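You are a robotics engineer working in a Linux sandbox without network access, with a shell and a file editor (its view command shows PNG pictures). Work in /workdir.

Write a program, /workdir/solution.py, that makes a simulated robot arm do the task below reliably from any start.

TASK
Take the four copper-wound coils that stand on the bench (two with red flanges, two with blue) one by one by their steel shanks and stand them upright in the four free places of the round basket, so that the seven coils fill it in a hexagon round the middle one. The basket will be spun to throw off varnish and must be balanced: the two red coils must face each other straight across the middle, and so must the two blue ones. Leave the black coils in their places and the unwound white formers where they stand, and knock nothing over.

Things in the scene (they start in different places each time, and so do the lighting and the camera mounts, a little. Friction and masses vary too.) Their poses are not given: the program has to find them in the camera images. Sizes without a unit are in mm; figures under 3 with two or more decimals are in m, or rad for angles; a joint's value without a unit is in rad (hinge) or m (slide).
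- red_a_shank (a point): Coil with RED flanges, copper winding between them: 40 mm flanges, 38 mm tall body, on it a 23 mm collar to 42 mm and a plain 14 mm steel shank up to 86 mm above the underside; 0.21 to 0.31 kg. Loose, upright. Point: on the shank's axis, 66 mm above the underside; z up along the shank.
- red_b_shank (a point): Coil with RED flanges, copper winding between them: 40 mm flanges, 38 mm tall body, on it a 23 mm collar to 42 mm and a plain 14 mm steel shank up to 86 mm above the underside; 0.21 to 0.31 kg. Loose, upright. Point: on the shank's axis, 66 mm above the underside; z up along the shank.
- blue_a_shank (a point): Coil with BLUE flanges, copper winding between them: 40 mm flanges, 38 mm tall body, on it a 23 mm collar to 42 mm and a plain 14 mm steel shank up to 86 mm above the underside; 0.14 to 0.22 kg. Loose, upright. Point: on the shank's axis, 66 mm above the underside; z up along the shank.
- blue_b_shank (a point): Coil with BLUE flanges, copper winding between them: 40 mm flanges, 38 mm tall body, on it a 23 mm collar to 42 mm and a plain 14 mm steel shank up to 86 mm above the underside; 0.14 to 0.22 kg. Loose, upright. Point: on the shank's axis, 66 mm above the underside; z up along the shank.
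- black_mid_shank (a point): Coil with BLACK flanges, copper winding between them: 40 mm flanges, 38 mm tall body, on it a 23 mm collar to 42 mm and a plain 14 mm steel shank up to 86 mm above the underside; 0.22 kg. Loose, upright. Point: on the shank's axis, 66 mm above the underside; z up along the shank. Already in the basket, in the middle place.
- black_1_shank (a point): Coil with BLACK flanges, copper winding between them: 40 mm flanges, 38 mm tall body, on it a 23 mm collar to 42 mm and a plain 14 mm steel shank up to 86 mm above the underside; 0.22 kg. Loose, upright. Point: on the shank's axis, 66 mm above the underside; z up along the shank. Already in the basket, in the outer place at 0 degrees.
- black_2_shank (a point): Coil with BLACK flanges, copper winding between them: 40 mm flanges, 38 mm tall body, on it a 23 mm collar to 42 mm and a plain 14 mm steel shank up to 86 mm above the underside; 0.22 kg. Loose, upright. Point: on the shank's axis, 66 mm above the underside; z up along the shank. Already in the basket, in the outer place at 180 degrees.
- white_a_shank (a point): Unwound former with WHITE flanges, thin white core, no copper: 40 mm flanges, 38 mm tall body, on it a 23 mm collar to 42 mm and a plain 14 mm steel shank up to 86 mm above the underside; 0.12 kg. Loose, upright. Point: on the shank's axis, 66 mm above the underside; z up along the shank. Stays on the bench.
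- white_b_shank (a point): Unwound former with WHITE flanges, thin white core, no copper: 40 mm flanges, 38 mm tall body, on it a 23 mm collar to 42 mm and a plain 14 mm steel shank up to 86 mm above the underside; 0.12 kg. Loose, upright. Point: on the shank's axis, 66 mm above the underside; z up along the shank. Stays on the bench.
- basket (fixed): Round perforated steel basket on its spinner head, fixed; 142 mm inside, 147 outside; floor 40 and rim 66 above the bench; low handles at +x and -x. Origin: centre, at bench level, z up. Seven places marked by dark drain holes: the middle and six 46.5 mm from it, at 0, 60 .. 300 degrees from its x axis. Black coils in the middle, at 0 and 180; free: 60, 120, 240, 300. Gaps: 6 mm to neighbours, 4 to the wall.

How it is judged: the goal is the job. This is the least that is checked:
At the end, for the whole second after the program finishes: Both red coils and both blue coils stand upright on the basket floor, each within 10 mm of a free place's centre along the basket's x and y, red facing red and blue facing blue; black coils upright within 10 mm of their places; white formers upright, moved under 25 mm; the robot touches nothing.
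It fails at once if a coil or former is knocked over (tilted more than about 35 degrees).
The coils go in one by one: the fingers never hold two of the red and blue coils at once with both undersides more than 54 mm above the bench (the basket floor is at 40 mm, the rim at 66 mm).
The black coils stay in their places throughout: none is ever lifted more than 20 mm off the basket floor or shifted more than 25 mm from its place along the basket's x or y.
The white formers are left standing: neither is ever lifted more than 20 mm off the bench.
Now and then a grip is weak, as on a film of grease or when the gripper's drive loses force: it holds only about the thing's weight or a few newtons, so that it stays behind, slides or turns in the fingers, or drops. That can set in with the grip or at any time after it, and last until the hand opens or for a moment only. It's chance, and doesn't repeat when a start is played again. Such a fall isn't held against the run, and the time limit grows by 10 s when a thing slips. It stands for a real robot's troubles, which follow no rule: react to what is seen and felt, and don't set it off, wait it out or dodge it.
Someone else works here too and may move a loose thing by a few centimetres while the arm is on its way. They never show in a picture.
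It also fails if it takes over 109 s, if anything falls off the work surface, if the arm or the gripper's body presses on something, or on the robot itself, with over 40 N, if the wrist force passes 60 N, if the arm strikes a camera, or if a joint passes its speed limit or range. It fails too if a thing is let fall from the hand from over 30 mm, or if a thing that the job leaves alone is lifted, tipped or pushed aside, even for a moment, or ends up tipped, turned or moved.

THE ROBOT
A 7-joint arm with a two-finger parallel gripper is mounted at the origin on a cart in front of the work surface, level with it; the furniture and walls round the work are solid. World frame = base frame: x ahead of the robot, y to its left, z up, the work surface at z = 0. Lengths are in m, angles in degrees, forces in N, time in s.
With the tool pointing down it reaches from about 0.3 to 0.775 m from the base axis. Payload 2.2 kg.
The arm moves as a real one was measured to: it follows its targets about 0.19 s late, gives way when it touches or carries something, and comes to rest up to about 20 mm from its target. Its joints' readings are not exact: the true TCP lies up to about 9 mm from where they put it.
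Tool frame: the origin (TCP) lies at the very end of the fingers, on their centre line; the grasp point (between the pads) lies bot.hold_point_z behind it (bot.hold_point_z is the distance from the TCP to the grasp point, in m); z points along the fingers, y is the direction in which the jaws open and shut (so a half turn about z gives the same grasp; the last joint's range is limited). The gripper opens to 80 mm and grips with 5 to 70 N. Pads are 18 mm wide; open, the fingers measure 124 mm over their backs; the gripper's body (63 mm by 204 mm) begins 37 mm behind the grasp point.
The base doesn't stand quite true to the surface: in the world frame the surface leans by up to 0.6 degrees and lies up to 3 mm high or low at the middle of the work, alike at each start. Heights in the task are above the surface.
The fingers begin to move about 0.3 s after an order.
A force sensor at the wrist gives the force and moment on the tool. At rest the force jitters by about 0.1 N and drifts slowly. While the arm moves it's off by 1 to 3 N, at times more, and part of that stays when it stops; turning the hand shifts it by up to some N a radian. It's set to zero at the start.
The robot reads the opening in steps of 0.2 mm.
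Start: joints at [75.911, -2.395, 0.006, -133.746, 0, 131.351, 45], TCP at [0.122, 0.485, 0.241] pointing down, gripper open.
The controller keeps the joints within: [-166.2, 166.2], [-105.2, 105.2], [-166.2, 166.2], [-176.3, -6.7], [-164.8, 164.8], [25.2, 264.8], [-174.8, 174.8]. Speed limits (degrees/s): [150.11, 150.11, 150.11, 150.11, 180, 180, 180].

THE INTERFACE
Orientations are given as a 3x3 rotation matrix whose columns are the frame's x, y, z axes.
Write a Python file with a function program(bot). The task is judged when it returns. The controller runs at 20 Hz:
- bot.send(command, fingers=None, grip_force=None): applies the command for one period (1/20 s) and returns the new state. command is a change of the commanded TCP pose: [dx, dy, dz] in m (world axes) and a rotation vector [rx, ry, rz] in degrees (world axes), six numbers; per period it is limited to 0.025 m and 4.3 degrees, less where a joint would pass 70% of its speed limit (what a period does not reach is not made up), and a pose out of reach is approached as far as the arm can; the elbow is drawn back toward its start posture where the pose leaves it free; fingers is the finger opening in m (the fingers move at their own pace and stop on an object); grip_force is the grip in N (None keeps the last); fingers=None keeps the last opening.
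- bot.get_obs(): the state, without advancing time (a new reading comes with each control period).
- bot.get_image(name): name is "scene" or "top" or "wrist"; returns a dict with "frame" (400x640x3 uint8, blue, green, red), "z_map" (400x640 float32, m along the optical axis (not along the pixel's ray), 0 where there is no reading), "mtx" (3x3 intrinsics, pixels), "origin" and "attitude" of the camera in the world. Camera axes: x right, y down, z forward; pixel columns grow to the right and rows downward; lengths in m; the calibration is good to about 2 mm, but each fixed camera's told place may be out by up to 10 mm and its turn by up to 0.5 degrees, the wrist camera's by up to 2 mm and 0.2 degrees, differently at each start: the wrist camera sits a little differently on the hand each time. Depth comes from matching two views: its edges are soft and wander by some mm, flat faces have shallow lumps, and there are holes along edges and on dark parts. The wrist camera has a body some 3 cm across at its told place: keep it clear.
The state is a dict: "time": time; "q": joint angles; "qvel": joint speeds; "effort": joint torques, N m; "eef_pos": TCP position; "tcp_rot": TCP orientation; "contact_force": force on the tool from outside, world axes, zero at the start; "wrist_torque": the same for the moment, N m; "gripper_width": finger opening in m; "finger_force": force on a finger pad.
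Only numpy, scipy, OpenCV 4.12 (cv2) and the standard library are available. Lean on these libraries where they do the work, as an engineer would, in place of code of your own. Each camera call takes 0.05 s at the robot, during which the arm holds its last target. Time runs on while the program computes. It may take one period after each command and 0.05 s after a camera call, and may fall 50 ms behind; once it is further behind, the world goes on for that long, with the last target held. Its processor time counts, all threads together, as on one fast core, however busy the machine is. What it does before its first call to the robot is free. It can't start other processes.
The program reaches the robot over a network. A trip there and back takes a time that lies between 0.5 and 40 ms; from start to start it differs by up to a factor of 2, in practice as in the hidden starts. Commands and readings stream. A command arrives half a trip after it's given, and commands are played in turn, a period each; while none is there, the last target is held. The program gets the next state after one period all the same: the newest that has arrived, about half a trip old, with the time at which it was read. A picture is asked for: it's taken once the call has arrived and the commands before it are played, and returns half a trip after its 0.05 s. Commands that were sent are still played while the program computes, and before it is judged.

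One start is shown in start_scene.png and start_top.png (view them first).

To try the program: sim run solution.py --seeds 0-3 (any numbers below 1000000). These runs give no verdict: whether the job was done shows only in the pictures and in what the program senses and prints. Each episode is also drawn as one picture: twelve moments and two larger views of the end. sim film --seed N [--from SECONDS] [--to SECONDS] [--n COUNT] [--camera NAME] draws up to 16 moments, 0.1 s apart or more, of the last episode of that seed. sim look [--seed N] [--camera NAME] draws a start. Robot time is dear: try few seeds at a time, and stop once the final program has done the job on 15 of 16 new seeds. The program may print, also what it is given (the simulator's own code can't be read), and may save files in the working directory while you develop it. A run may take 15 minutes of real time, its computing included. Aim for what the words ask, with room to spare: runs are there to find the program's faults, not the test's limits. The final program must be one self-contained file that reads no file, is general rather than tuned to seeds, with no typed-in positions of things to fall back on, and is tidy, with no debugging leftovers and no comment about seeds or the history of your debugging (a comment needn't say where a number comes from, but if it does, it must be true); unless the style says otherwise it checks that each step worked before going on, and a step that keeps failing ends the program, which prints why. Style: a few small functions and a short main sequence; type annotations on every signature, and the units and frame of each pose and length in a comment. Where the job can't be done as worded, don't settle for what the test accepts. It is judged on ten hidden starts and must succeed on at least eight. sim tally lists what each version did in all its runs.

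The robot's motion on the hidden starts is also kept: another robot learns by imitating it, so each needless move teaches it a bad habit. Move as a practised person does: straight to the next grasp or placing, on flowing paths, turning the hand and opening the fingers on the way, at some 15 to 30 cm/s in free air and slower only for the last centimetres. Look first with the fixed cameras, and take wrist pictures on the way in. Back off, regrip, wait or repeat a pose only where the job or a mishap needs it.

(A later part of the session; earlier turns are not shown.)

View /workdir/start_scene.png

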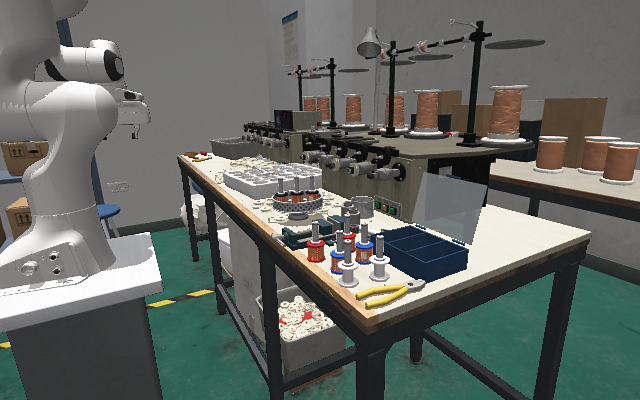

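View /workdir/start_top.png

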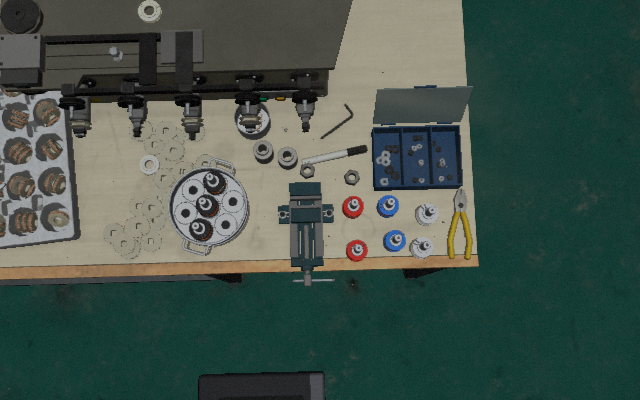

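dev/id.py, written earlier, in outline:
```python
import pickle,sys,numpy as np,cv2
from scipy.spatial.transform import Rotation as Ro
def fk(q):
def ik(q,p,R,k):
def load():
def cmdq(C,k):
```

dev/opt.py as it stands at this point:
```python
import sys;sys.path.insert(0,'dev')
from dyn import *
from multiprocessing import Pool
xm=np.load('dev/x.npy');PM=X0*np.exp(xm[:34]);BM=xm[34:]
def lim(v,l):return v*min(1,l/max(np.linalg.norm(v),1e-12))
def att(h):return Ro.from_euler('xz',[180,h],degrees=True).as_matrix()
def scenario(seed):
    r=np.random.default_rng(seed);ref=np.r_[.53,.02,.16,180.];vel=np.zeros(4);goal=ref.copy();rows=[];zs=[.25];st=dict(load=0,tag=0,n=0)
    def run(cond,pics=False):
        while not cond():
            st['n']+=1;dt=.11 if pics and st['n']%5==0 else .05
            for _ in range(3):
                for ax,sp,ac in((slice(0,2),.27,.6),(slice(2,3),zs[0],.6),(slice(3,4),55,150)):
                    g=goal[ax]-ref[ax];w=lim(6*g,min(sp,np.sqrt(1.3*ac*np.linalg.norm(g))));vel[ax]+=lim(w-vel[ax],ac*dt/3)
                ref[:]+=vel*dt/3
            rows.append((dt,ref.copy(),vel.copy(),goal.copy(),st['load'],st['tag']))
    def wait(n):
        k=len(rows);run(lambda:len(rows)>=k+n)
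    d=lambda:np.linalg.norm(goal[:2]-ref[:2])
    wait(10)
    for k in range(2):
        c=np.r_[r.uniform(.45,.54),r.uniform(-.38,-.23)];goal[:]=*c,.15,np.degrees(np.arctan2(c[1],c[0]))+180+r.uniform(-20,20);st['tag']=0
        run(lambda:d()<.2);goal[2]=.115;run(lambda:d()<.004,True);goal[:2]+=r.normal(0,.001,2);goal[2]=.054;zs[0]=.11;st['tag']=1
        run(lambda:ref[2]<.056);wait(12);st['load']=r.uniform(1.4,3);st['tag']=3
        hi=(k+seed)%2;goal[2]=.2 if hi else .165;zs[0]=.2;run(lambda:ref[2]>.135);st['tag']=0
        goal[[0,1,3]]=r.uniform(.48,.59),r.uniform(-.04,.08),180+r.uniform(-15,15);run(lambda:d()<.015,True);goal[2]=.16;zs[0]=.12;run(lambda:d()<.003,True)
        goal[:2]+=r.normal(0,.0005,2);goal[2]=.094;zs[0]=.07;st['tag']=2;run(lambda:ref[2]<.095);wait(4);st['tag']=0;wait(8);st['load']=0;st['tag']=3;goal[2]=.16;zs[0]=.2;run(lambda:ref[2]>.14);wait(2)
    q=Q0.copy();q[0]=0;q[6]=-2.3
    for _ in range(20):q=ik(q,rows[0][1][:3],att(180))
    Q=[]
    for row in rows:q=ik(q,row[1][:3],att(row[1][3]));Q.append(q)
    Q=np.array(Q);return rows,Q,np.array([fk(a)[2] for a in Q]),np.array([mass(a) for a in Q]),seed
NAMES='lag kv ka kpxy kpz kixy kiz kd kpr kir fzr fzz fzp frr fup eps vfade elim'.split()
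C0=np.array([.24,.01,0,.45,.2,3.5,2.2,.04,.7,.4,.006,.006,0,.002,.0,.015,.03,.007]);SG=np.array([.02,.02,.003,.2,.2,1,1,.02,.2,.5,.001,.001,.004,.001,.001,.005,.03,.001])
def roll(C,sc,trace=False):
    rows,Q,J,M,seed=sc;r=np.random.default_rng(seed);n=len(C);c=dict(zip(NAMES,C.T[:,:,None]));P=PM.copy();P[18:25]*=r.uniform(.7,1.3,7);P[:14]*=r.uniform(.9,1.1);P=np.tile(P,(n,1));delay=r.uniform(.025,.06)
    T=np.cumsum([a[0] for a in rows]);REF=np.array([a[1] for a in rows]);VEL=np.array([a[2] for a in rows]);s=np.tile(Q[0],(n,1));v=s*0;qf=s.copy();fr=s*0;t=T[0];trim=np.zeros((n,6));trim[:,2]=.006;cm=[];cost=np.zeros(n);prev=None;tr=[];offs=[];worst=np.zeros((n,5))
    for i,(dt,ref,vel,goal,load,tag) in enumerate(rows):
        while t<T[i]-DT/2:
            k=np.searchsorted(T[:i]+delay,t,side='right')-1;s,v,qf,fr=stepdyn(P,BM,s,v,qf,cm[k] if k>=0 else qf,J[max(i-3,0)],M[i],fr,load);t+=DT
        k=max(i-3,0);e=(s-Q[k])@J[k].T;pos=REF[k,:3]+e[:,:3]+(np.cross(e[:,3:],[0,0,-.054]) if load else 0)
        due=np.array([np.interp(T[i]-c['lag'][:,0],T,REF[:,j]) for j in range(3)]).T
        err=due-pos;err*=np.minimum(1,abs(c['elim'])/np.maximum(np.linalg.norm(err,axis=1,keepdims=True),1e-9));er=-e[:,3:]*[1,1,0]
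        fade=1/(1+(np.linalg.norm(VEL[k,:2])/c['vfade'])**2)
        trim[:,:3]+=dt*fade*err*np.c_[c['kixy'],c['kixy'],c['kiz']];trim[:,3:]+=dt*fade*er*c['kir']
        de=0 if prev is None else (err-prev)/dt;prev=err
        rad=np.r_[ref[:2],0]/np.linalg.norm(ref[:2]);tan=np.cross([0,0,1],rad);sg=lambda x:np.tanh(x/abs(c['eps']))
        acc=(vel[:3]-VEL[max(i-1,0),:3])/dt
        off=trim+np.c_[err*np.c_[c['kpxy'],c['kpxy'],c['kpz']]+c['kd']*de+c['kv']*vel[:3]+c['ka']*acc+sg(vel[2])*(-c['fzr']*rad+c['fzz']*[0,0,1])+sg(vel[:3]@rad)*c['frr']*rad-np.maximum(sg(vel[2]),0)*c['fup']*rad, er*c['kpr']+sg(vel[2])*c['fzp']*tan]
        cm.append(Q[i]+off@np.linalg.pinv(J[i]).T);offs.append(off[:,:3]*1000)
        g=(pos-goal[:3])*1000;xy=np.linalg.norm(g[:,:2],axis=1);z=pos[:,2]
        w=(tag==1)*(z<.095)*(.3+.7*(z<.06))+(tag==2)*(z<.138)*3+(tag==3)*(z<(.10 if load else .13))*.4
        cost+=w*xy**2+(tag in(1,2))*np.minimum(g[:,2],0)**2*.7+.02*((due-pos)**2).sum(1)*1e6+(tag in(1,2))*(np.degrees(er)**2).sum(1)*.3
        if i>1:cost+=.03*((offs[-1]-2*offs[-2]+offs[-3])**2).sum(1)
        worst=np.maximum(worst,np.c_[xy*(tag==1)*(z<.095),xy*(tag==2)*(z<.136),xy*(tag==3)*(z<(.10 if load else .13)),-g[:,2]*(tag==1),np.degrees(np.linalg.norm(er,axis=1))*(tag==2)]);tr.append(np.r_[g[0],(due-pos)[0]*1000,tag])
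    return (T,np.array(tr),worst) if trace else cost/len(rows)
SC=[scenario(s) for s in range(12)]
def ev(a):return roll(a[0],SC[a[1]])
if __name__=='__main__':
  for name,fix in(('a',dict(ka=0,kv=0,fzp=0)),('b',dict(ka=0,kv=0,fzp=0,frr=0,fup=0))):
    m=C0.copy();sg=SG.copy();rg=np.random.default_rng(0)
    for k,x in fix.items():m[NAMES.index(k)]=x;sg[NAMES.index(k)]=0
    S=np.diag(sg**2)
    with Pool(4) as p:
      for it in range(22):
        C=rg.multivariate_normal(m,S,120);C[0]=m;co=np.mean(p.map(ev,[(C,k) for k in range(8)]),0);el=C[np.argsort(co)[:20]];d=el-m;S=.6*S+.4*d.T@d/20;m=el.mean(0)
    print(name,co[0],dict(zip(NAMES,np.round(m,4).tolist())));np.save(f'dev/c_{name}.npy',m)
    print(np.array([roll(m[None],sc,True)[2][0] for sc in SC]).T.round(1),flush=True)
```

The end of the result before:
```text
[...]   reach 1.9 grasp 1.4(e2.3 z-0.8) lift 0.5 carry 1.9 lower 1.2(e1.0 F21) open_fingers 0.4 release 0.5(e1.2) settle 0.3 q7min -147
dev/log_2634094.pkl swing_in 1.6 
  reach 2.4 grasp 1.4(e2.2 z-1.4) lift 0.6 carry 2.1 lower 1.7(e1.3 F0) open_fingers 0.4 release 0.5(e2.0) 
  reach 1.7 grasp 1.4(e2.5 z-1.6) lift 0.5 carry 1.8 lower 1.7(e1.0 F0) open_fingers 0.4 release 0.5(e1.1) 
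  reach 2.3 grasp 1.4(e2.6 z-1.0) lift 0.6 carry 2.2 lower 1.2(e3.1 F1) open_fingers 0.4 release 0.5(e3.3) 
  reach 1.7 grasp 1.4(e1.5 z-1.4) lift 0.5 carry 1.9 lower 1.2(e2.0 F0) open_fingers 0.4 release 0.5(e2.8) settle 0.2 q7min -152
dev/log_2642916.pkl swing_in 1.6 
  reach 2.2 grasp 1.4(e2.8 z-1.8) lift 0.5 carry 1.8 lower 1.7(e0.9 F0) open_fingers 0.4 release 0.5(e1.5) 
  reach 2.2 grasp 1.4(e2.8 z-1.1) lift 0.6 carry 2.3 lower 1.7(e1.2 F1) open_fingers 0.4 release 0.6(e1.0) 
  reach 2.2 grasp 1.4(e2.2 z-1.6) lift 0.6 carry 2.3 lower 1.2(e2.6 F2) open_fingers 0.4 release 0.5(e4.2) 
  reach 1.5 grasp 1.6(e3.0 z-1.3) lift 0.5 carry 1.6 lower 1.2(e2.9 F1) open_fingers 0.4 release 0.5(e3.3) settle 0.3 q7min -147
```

```bash
cd /workdir; cat > dev/m.py <<'E'
import sys;sys.path.insert(0,'dev')
from id import *
L=pickle.load(open(sys.argv[1],'rb'));rows=[]
t=np.array([o['time'] for o in L]);p=np.array([o['eef_pos'] for o in L]);v=np.gradient(p,t,axis=0);e=np.array([o['tip']-o['tipgoal'] for o in L])*1000
for m in (t<19,t>=19):
    rows+=[(t[m],[np.linalg.norm(v[m,:2],axis=1),v[m,2],p[m,2]*1.5,np.array([o['gripper_width'] for o in L])[m]*-5],.36),(t[m],[e[m,0],e[m,1],e[m,2]/10],10)]
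plot(rows,'dev/a.png',H=300)
E
python3 dev/m.py dev/log_2642916.pkl
```

View /workdir/dev/a.png

View /workdir/pics/film_18_8.png

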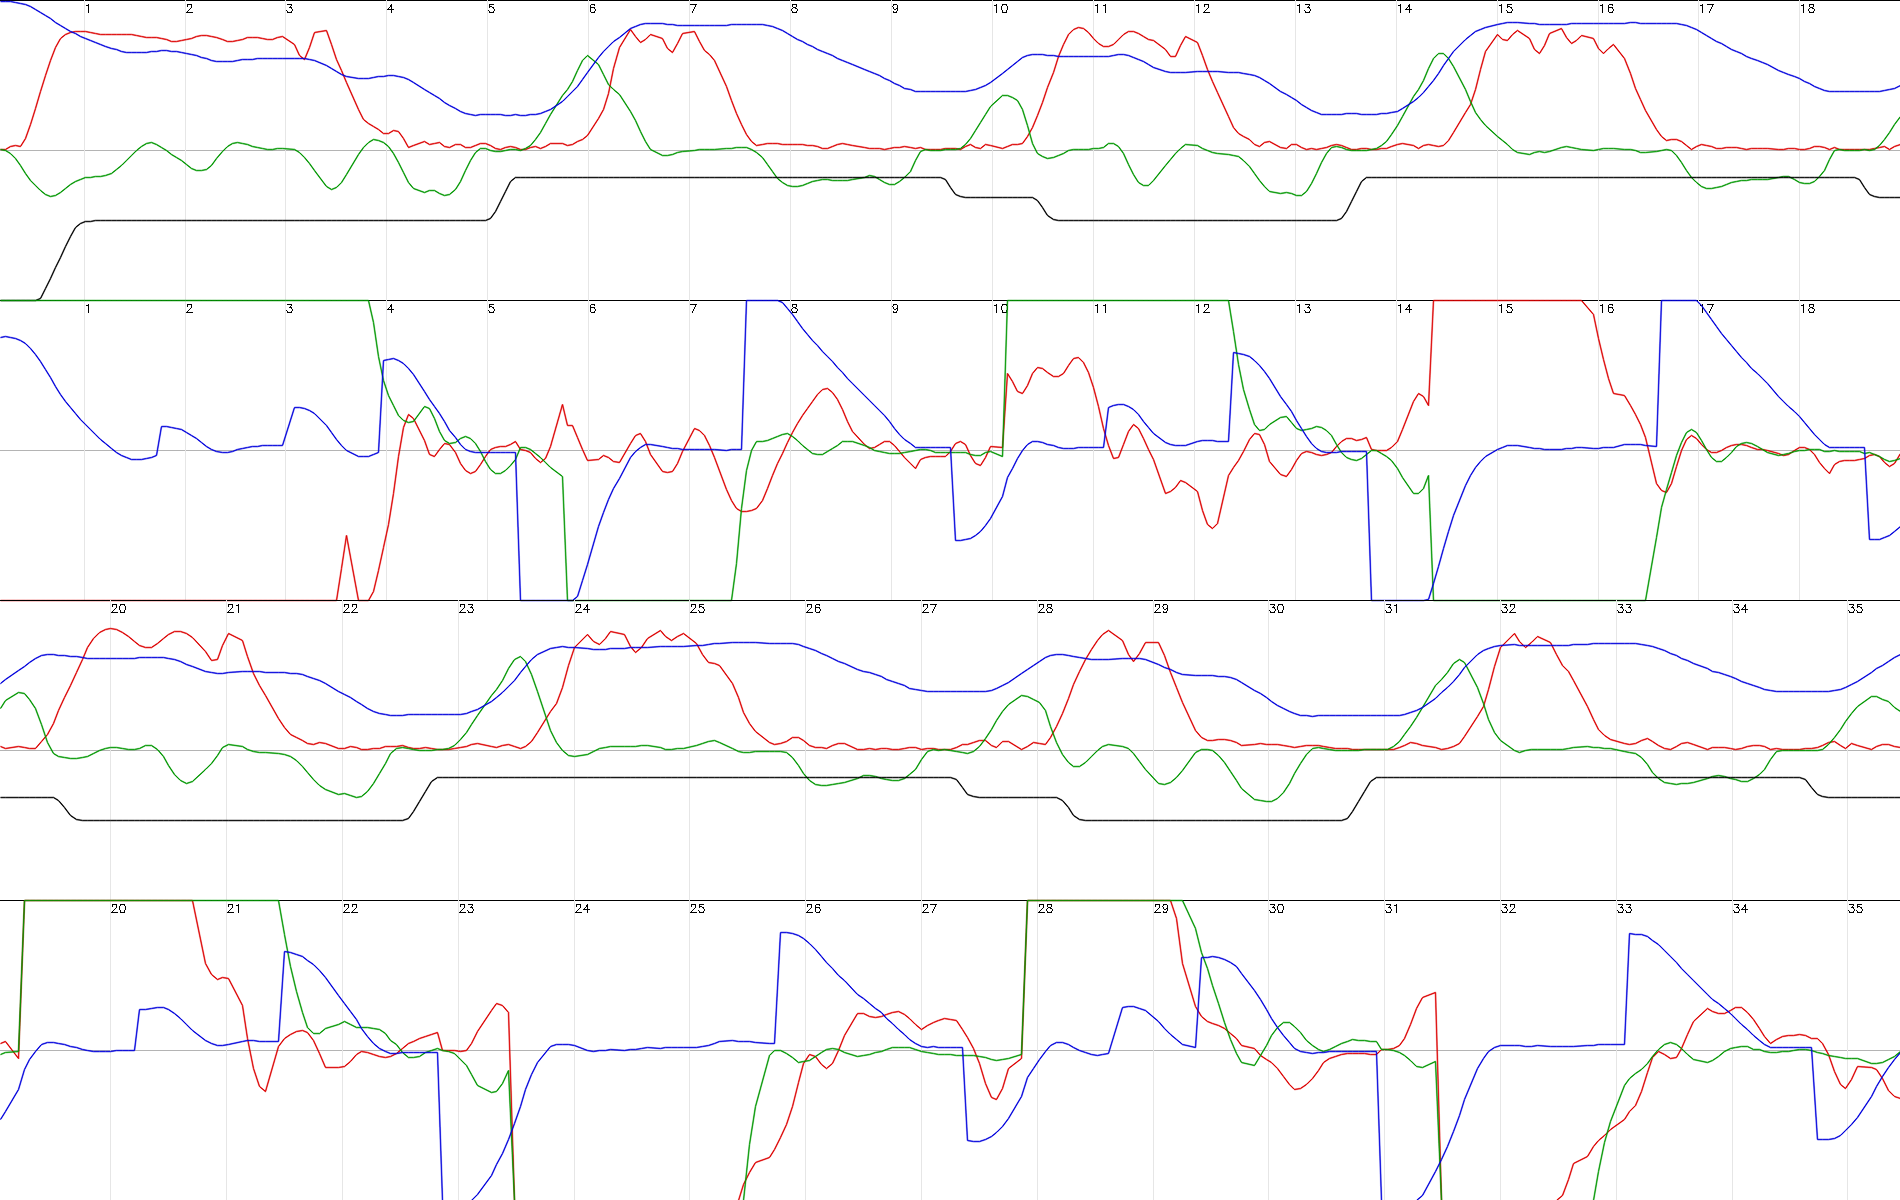

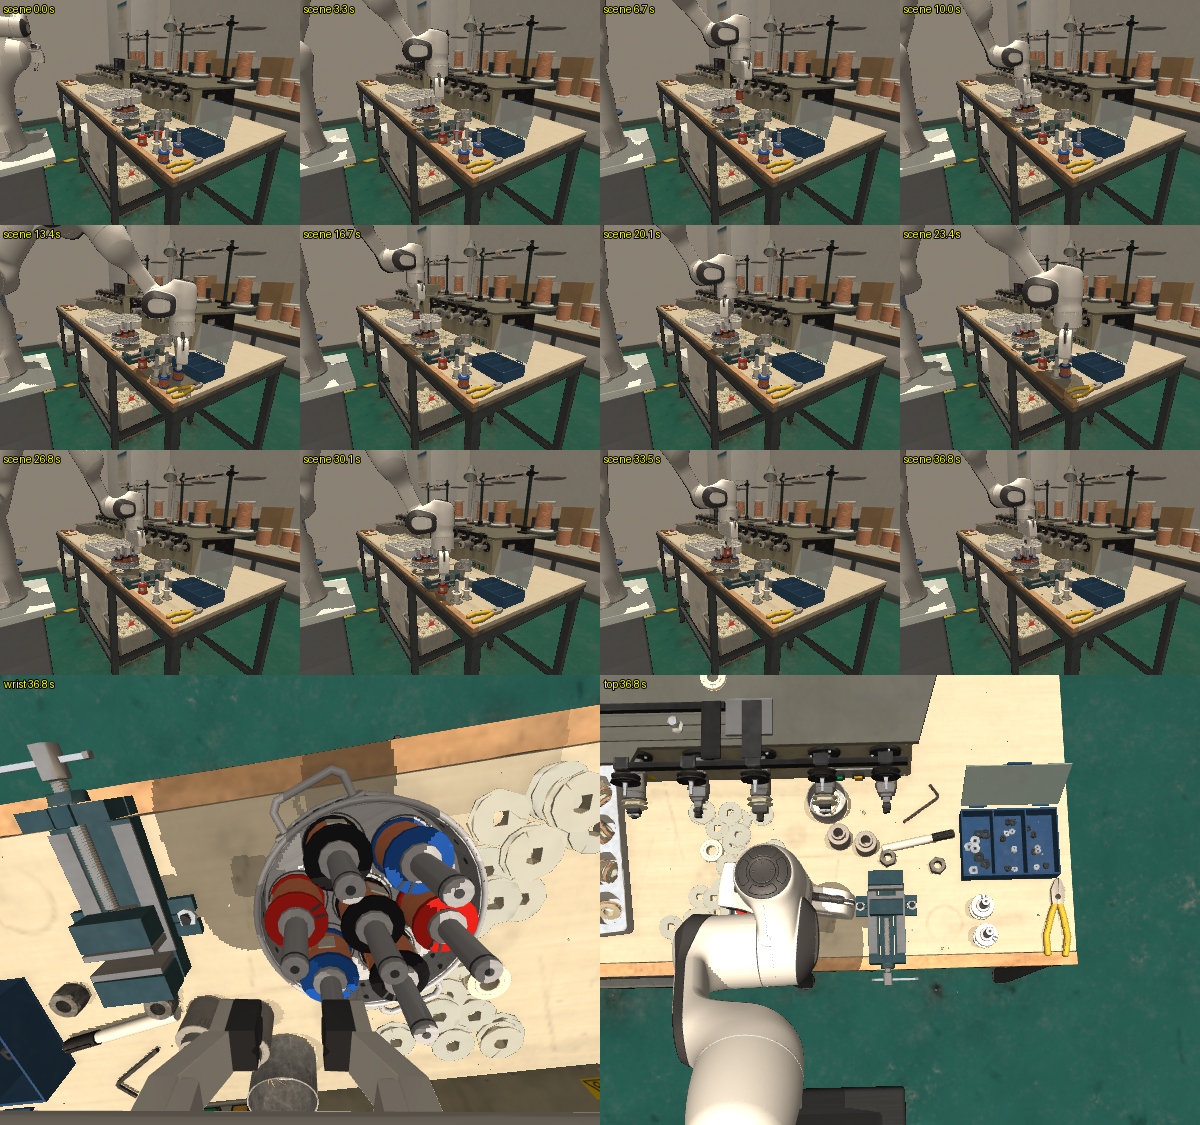

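```bash
cd /workdir; python3 - <<'E'
import numpy as np,glob
np.save('dev/x2.npy',np.mean([np.load(f) for f in glob.glob('dev/old/log_*_x.npy')],0))
s=open('dev/opt.py').read()
s=s.replace("dev/x.npy","dev/x2.npy")
s=s.replace("run(lambda:d()<.2);goal[2]=.115;run(lambda:d()<.004,True);","run(lambda:d()<.22);goal[2]=.114;zs[0]=.04;run(lambda:d()<.012,True);")
s=s.replace("goal[2]=.2 if hi else .165;zs[0]=.2;run(lambda:ref[2]>.135)","goal[2]=.2 if hi else .168;zs[0]=.18;run(lambda:ref[2]>.125)")
s=s.replace("run(lambda:d()<.015,True);goal[2]=.16;zs[0]=.12;run(lambda:d()<.003,True)","run(lambda:d()<.01,True)")
s=s.replace("goal[2]=.094;zs[0]=.07;st['tag']=2;run(lambda:ref[2]<.095)","goal[2]=.092;zs[0]=.12 if hi else .075;st['tag']=2;run(lambda:ref[2]<.165);zs[0]=.075;run(lambda:ref[2]<.094)")
s=s.replace("goal[2]=.16;zs[0]=.2;run(lambda:ref[2]>.14);wait(2)","goal[2]=.152;zs[0]=.18;run(lambda:ref[2]>.147)")
s=s.replace("r.uniform(.7,1.3,7)","r.uniform(.85,1.15,7)").replace("r.uniform(.48,.59)","r.uniform(.46,.6)")
a=s.index("NAMES=");b=s.index("def roll")
s=s[:a]+'''qn=Q0.copy();qn[0]=0;qn[6]=-2.3
for _ in range(40):qn=ik(qn,np.array([.55,0,.12]),att(180))
Jn=fk(qn)[2];JI=np.linalg.pinv(Jn)[[1,3,5]][:,[0,2]];JI/=np.linalg.norm(JI,axis=1,keepdims=True)
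Kn=np.diag(PM[:7])+PM[14]*Jn[:3].T@Jn[:3]+PM[15]*Jn[3:].T@Jn[3:];FF=(Jn@np.linalg.inv(Kn)*PM[18:25])[[0,2,4]][:,[1,3,5]].T
NAMES='lag kv ka kpxy kpz kixy kiz kd kpr kir fzr fzz fzp frr fup eps vfade elim g0 g1 g2 gp kvr kvz'.split()
C0=np.array([.25,0,0,.5,.1,3.4,2.4,.035,.75,.7,.0064,.0058,0,.003,0,.012,.025,.007,0,0,0,0,0,0]);SG=np.array([.02,.02,.003,.2,.2,1,1,.02,.3,.5,.001,.001,.004,.001,.001,.005,.02,.002,.3,.3,.3,.3,.01,.01])
'''+s[b:]
s=s.replace("        cm.append(","""        vv=np.array([vel[:3]@rad,vel[2]]);ff=sum(c['g%d'%j]*sg(JI[j]@vv)*FF[j] for j in range(3))
        off=off+np.c_[(ff[:,:1]+c['kvr']*vv[1]+c['kvz']*vv[0])*rad+ff[:,1:2]*[0,0,1],ff[:,2:]*tan*c['gp']]
        cm.append(""")
a=s.index("  for name,fix in");b=s.index("    for k,x in fix")
s=s[:a]+'''  print(JI,FF*1000);print('now',np.mean([roll(C0[None],sc) for sc in SC[:12]]));print(np.array([roll(C0[None],sc,True)[2][0] for sc in SC]).T.round(1))
  for name,fix in(('c',dict(ka=0,kv=0,fzp=0,fup=0,g0=0,g1=0,g2=0,gp=0,kvz=0)),('j',dict(ka=0,kv=0,fzp=0,fup=0,fzr=0,fzz=0,frr=0,gp=1,kvz=0))):
    m=C0.copy();sg=SG.copy();rg=np.random.default_rng(0)
    if name=='j':m[18:21]=1
'''+s[b:]
s=s.replace("for s in range(12)]","for s in range(16)]").replace("range(8)]","range(12)]").replace("range(22)","range(26)").replace("m,S,120","m,S,160").replace("[:20]","[:32]").replace("d/20","d/32")
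open('dev/opt.py','w').write(s)
E
OMP_NUM_THREADS=1 OPENBLAS_NUM_THREADS=1 python3 dev/opt.py
```

```text
[[ 0.729 -0.685]
 [ 1.     0.013]
 [-0.538 -0.843]] [[  1.81   -3.658   3.56 ]
 [  3.88    0.774  -1.864]
 [  1.011  -1.096 -14.406]]
now 1.2751915937650986
[[3.  4.2 2.7 3.  3.4 3.9 3.6 3.  3.4 3.4 3.2 3.  3.7 4.5 3.8 3.9]
 [1.5 3.2 2.5 3.  2.  2.4 2.4 2.4 3.2 3.1 2.  2.2 2.7 1.4 2.9 2.1]
 [3.4 4.9 3.7 5.2 3.9 4.9 4.6 3.3 5.  4.3 2.8 4.2 4.  5.9 5.3 3.4]
 [0.5 0.1 0.  1.  0.9 0.  0.1 0.6 0.  0.  0.  1.1 1.1 0.8 0.4 0.1]
 [0.8 0.9 1.  0.7 0.9 1.  0.9 1.  0.7 0.9 0.7 1.  0.9 0.8 0.8 0.8]]
c 0.8914929064019779 {'lag': 0.2549, 'kv': -0.0, 'ka': 0.0, 'kpxy': 0.6464, 'kpz': -0.0004, 'kixy': 3.0509, 'kiz': 2.6925, 'kd': 0.0311, 'kpr': 0.8605, 'kir': 0.7671, 'fzr': 0.0053, 'fzz': 0.0044, 'fzp': -0.0, 'frr': 0.0025, 'fup': 0.0, 'eps': 0.0057, 'vfade': 0.0055, 'elim': 0.0111, 'g0': -0.0, 'g1': 0.0, 'g2': 0.0, 'gp': 0.0, 'kvr': -0.0116, 'kvz': 0.0}
[[2.6 4.2 2.4 3.1 3.3 3.5 3.5 2.9 3.1 3.  2.4 2.8 3.6 3.6 3.4 3.9]
 [1.6 1.7 1.1 1.2 1.4 1.5 1.5 1.7 1.5 1.6 1.5 1.7 2.2 1.3 1.3 1.7]
 [2.9 4.5 3.1 3.1 3.  3.  2.9 3.  3.4 3.1 2.  3.4 3.6 5.5 2.8 2.7]
 [0.5 0.2 0.  0.9 0.7 0.  0.1 0.5 0.  0.  0.2 1.1 1.3 0.4 0.4 0.3]
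 [0.8 0.9 1.  0.7 0.9 1.  0.8 1.  0.7 0.9 0.6 0.9 0.9 0.8 0.8 0.9]]
j 0.8449556972257736 {'lag': 0.2559, 'kv': 0.0, 'ka': -0.0, 'kpxy': 0.7213, 'kpz': 0.0856, 'kixy': 3.0571, 'kiz': 3.034, 'kd': 0.0429, 'kpr': 1.2231, 'kir': 0.3852, 'fzr': -0.0, 'fzz': -0.0, 'fzp': -0.0, 'frr': 0.0, 'fup': -0.0, 'eps': 0.004, 'vfade': 0.0061, 'elim': 0.0071, 'g0': 1.0763, 'g1': 0.5399, 'g2': 1.2359, 'gp': 1.0, 'kvr': -0.0184, 'kvz': 0.0}
[[3.1 4.1 3.3 3.4 3.5 3.1 3.5 3.3 3.5 3.6 3.2 3.3 3.7 3.9 3.5 3.5]
 [1.6 3.1 1.5 1.3 1.3 1.4 1.4 1.6 1.8 1.9 1.4 1.7 1.6 1.2 1.5 2.3]
 [2.2 2.  1.8 2.  2.3 1.8 2.  1.7 2.2 2.1 2.3 2.2 2.2 2.2 2.1 2. ]
 [0.5 0.  0.  0.8 0.6 0.  0.  0.6 0.  0.  0.3 1.  1.  0.3 0.3 0.1]
 [0.7 0.6 0.7 0.7 0.6 0.6 0.6 0.5 0.6 0.6 0.7 0.6 0.5 0.6 0.6 0.5]]
```

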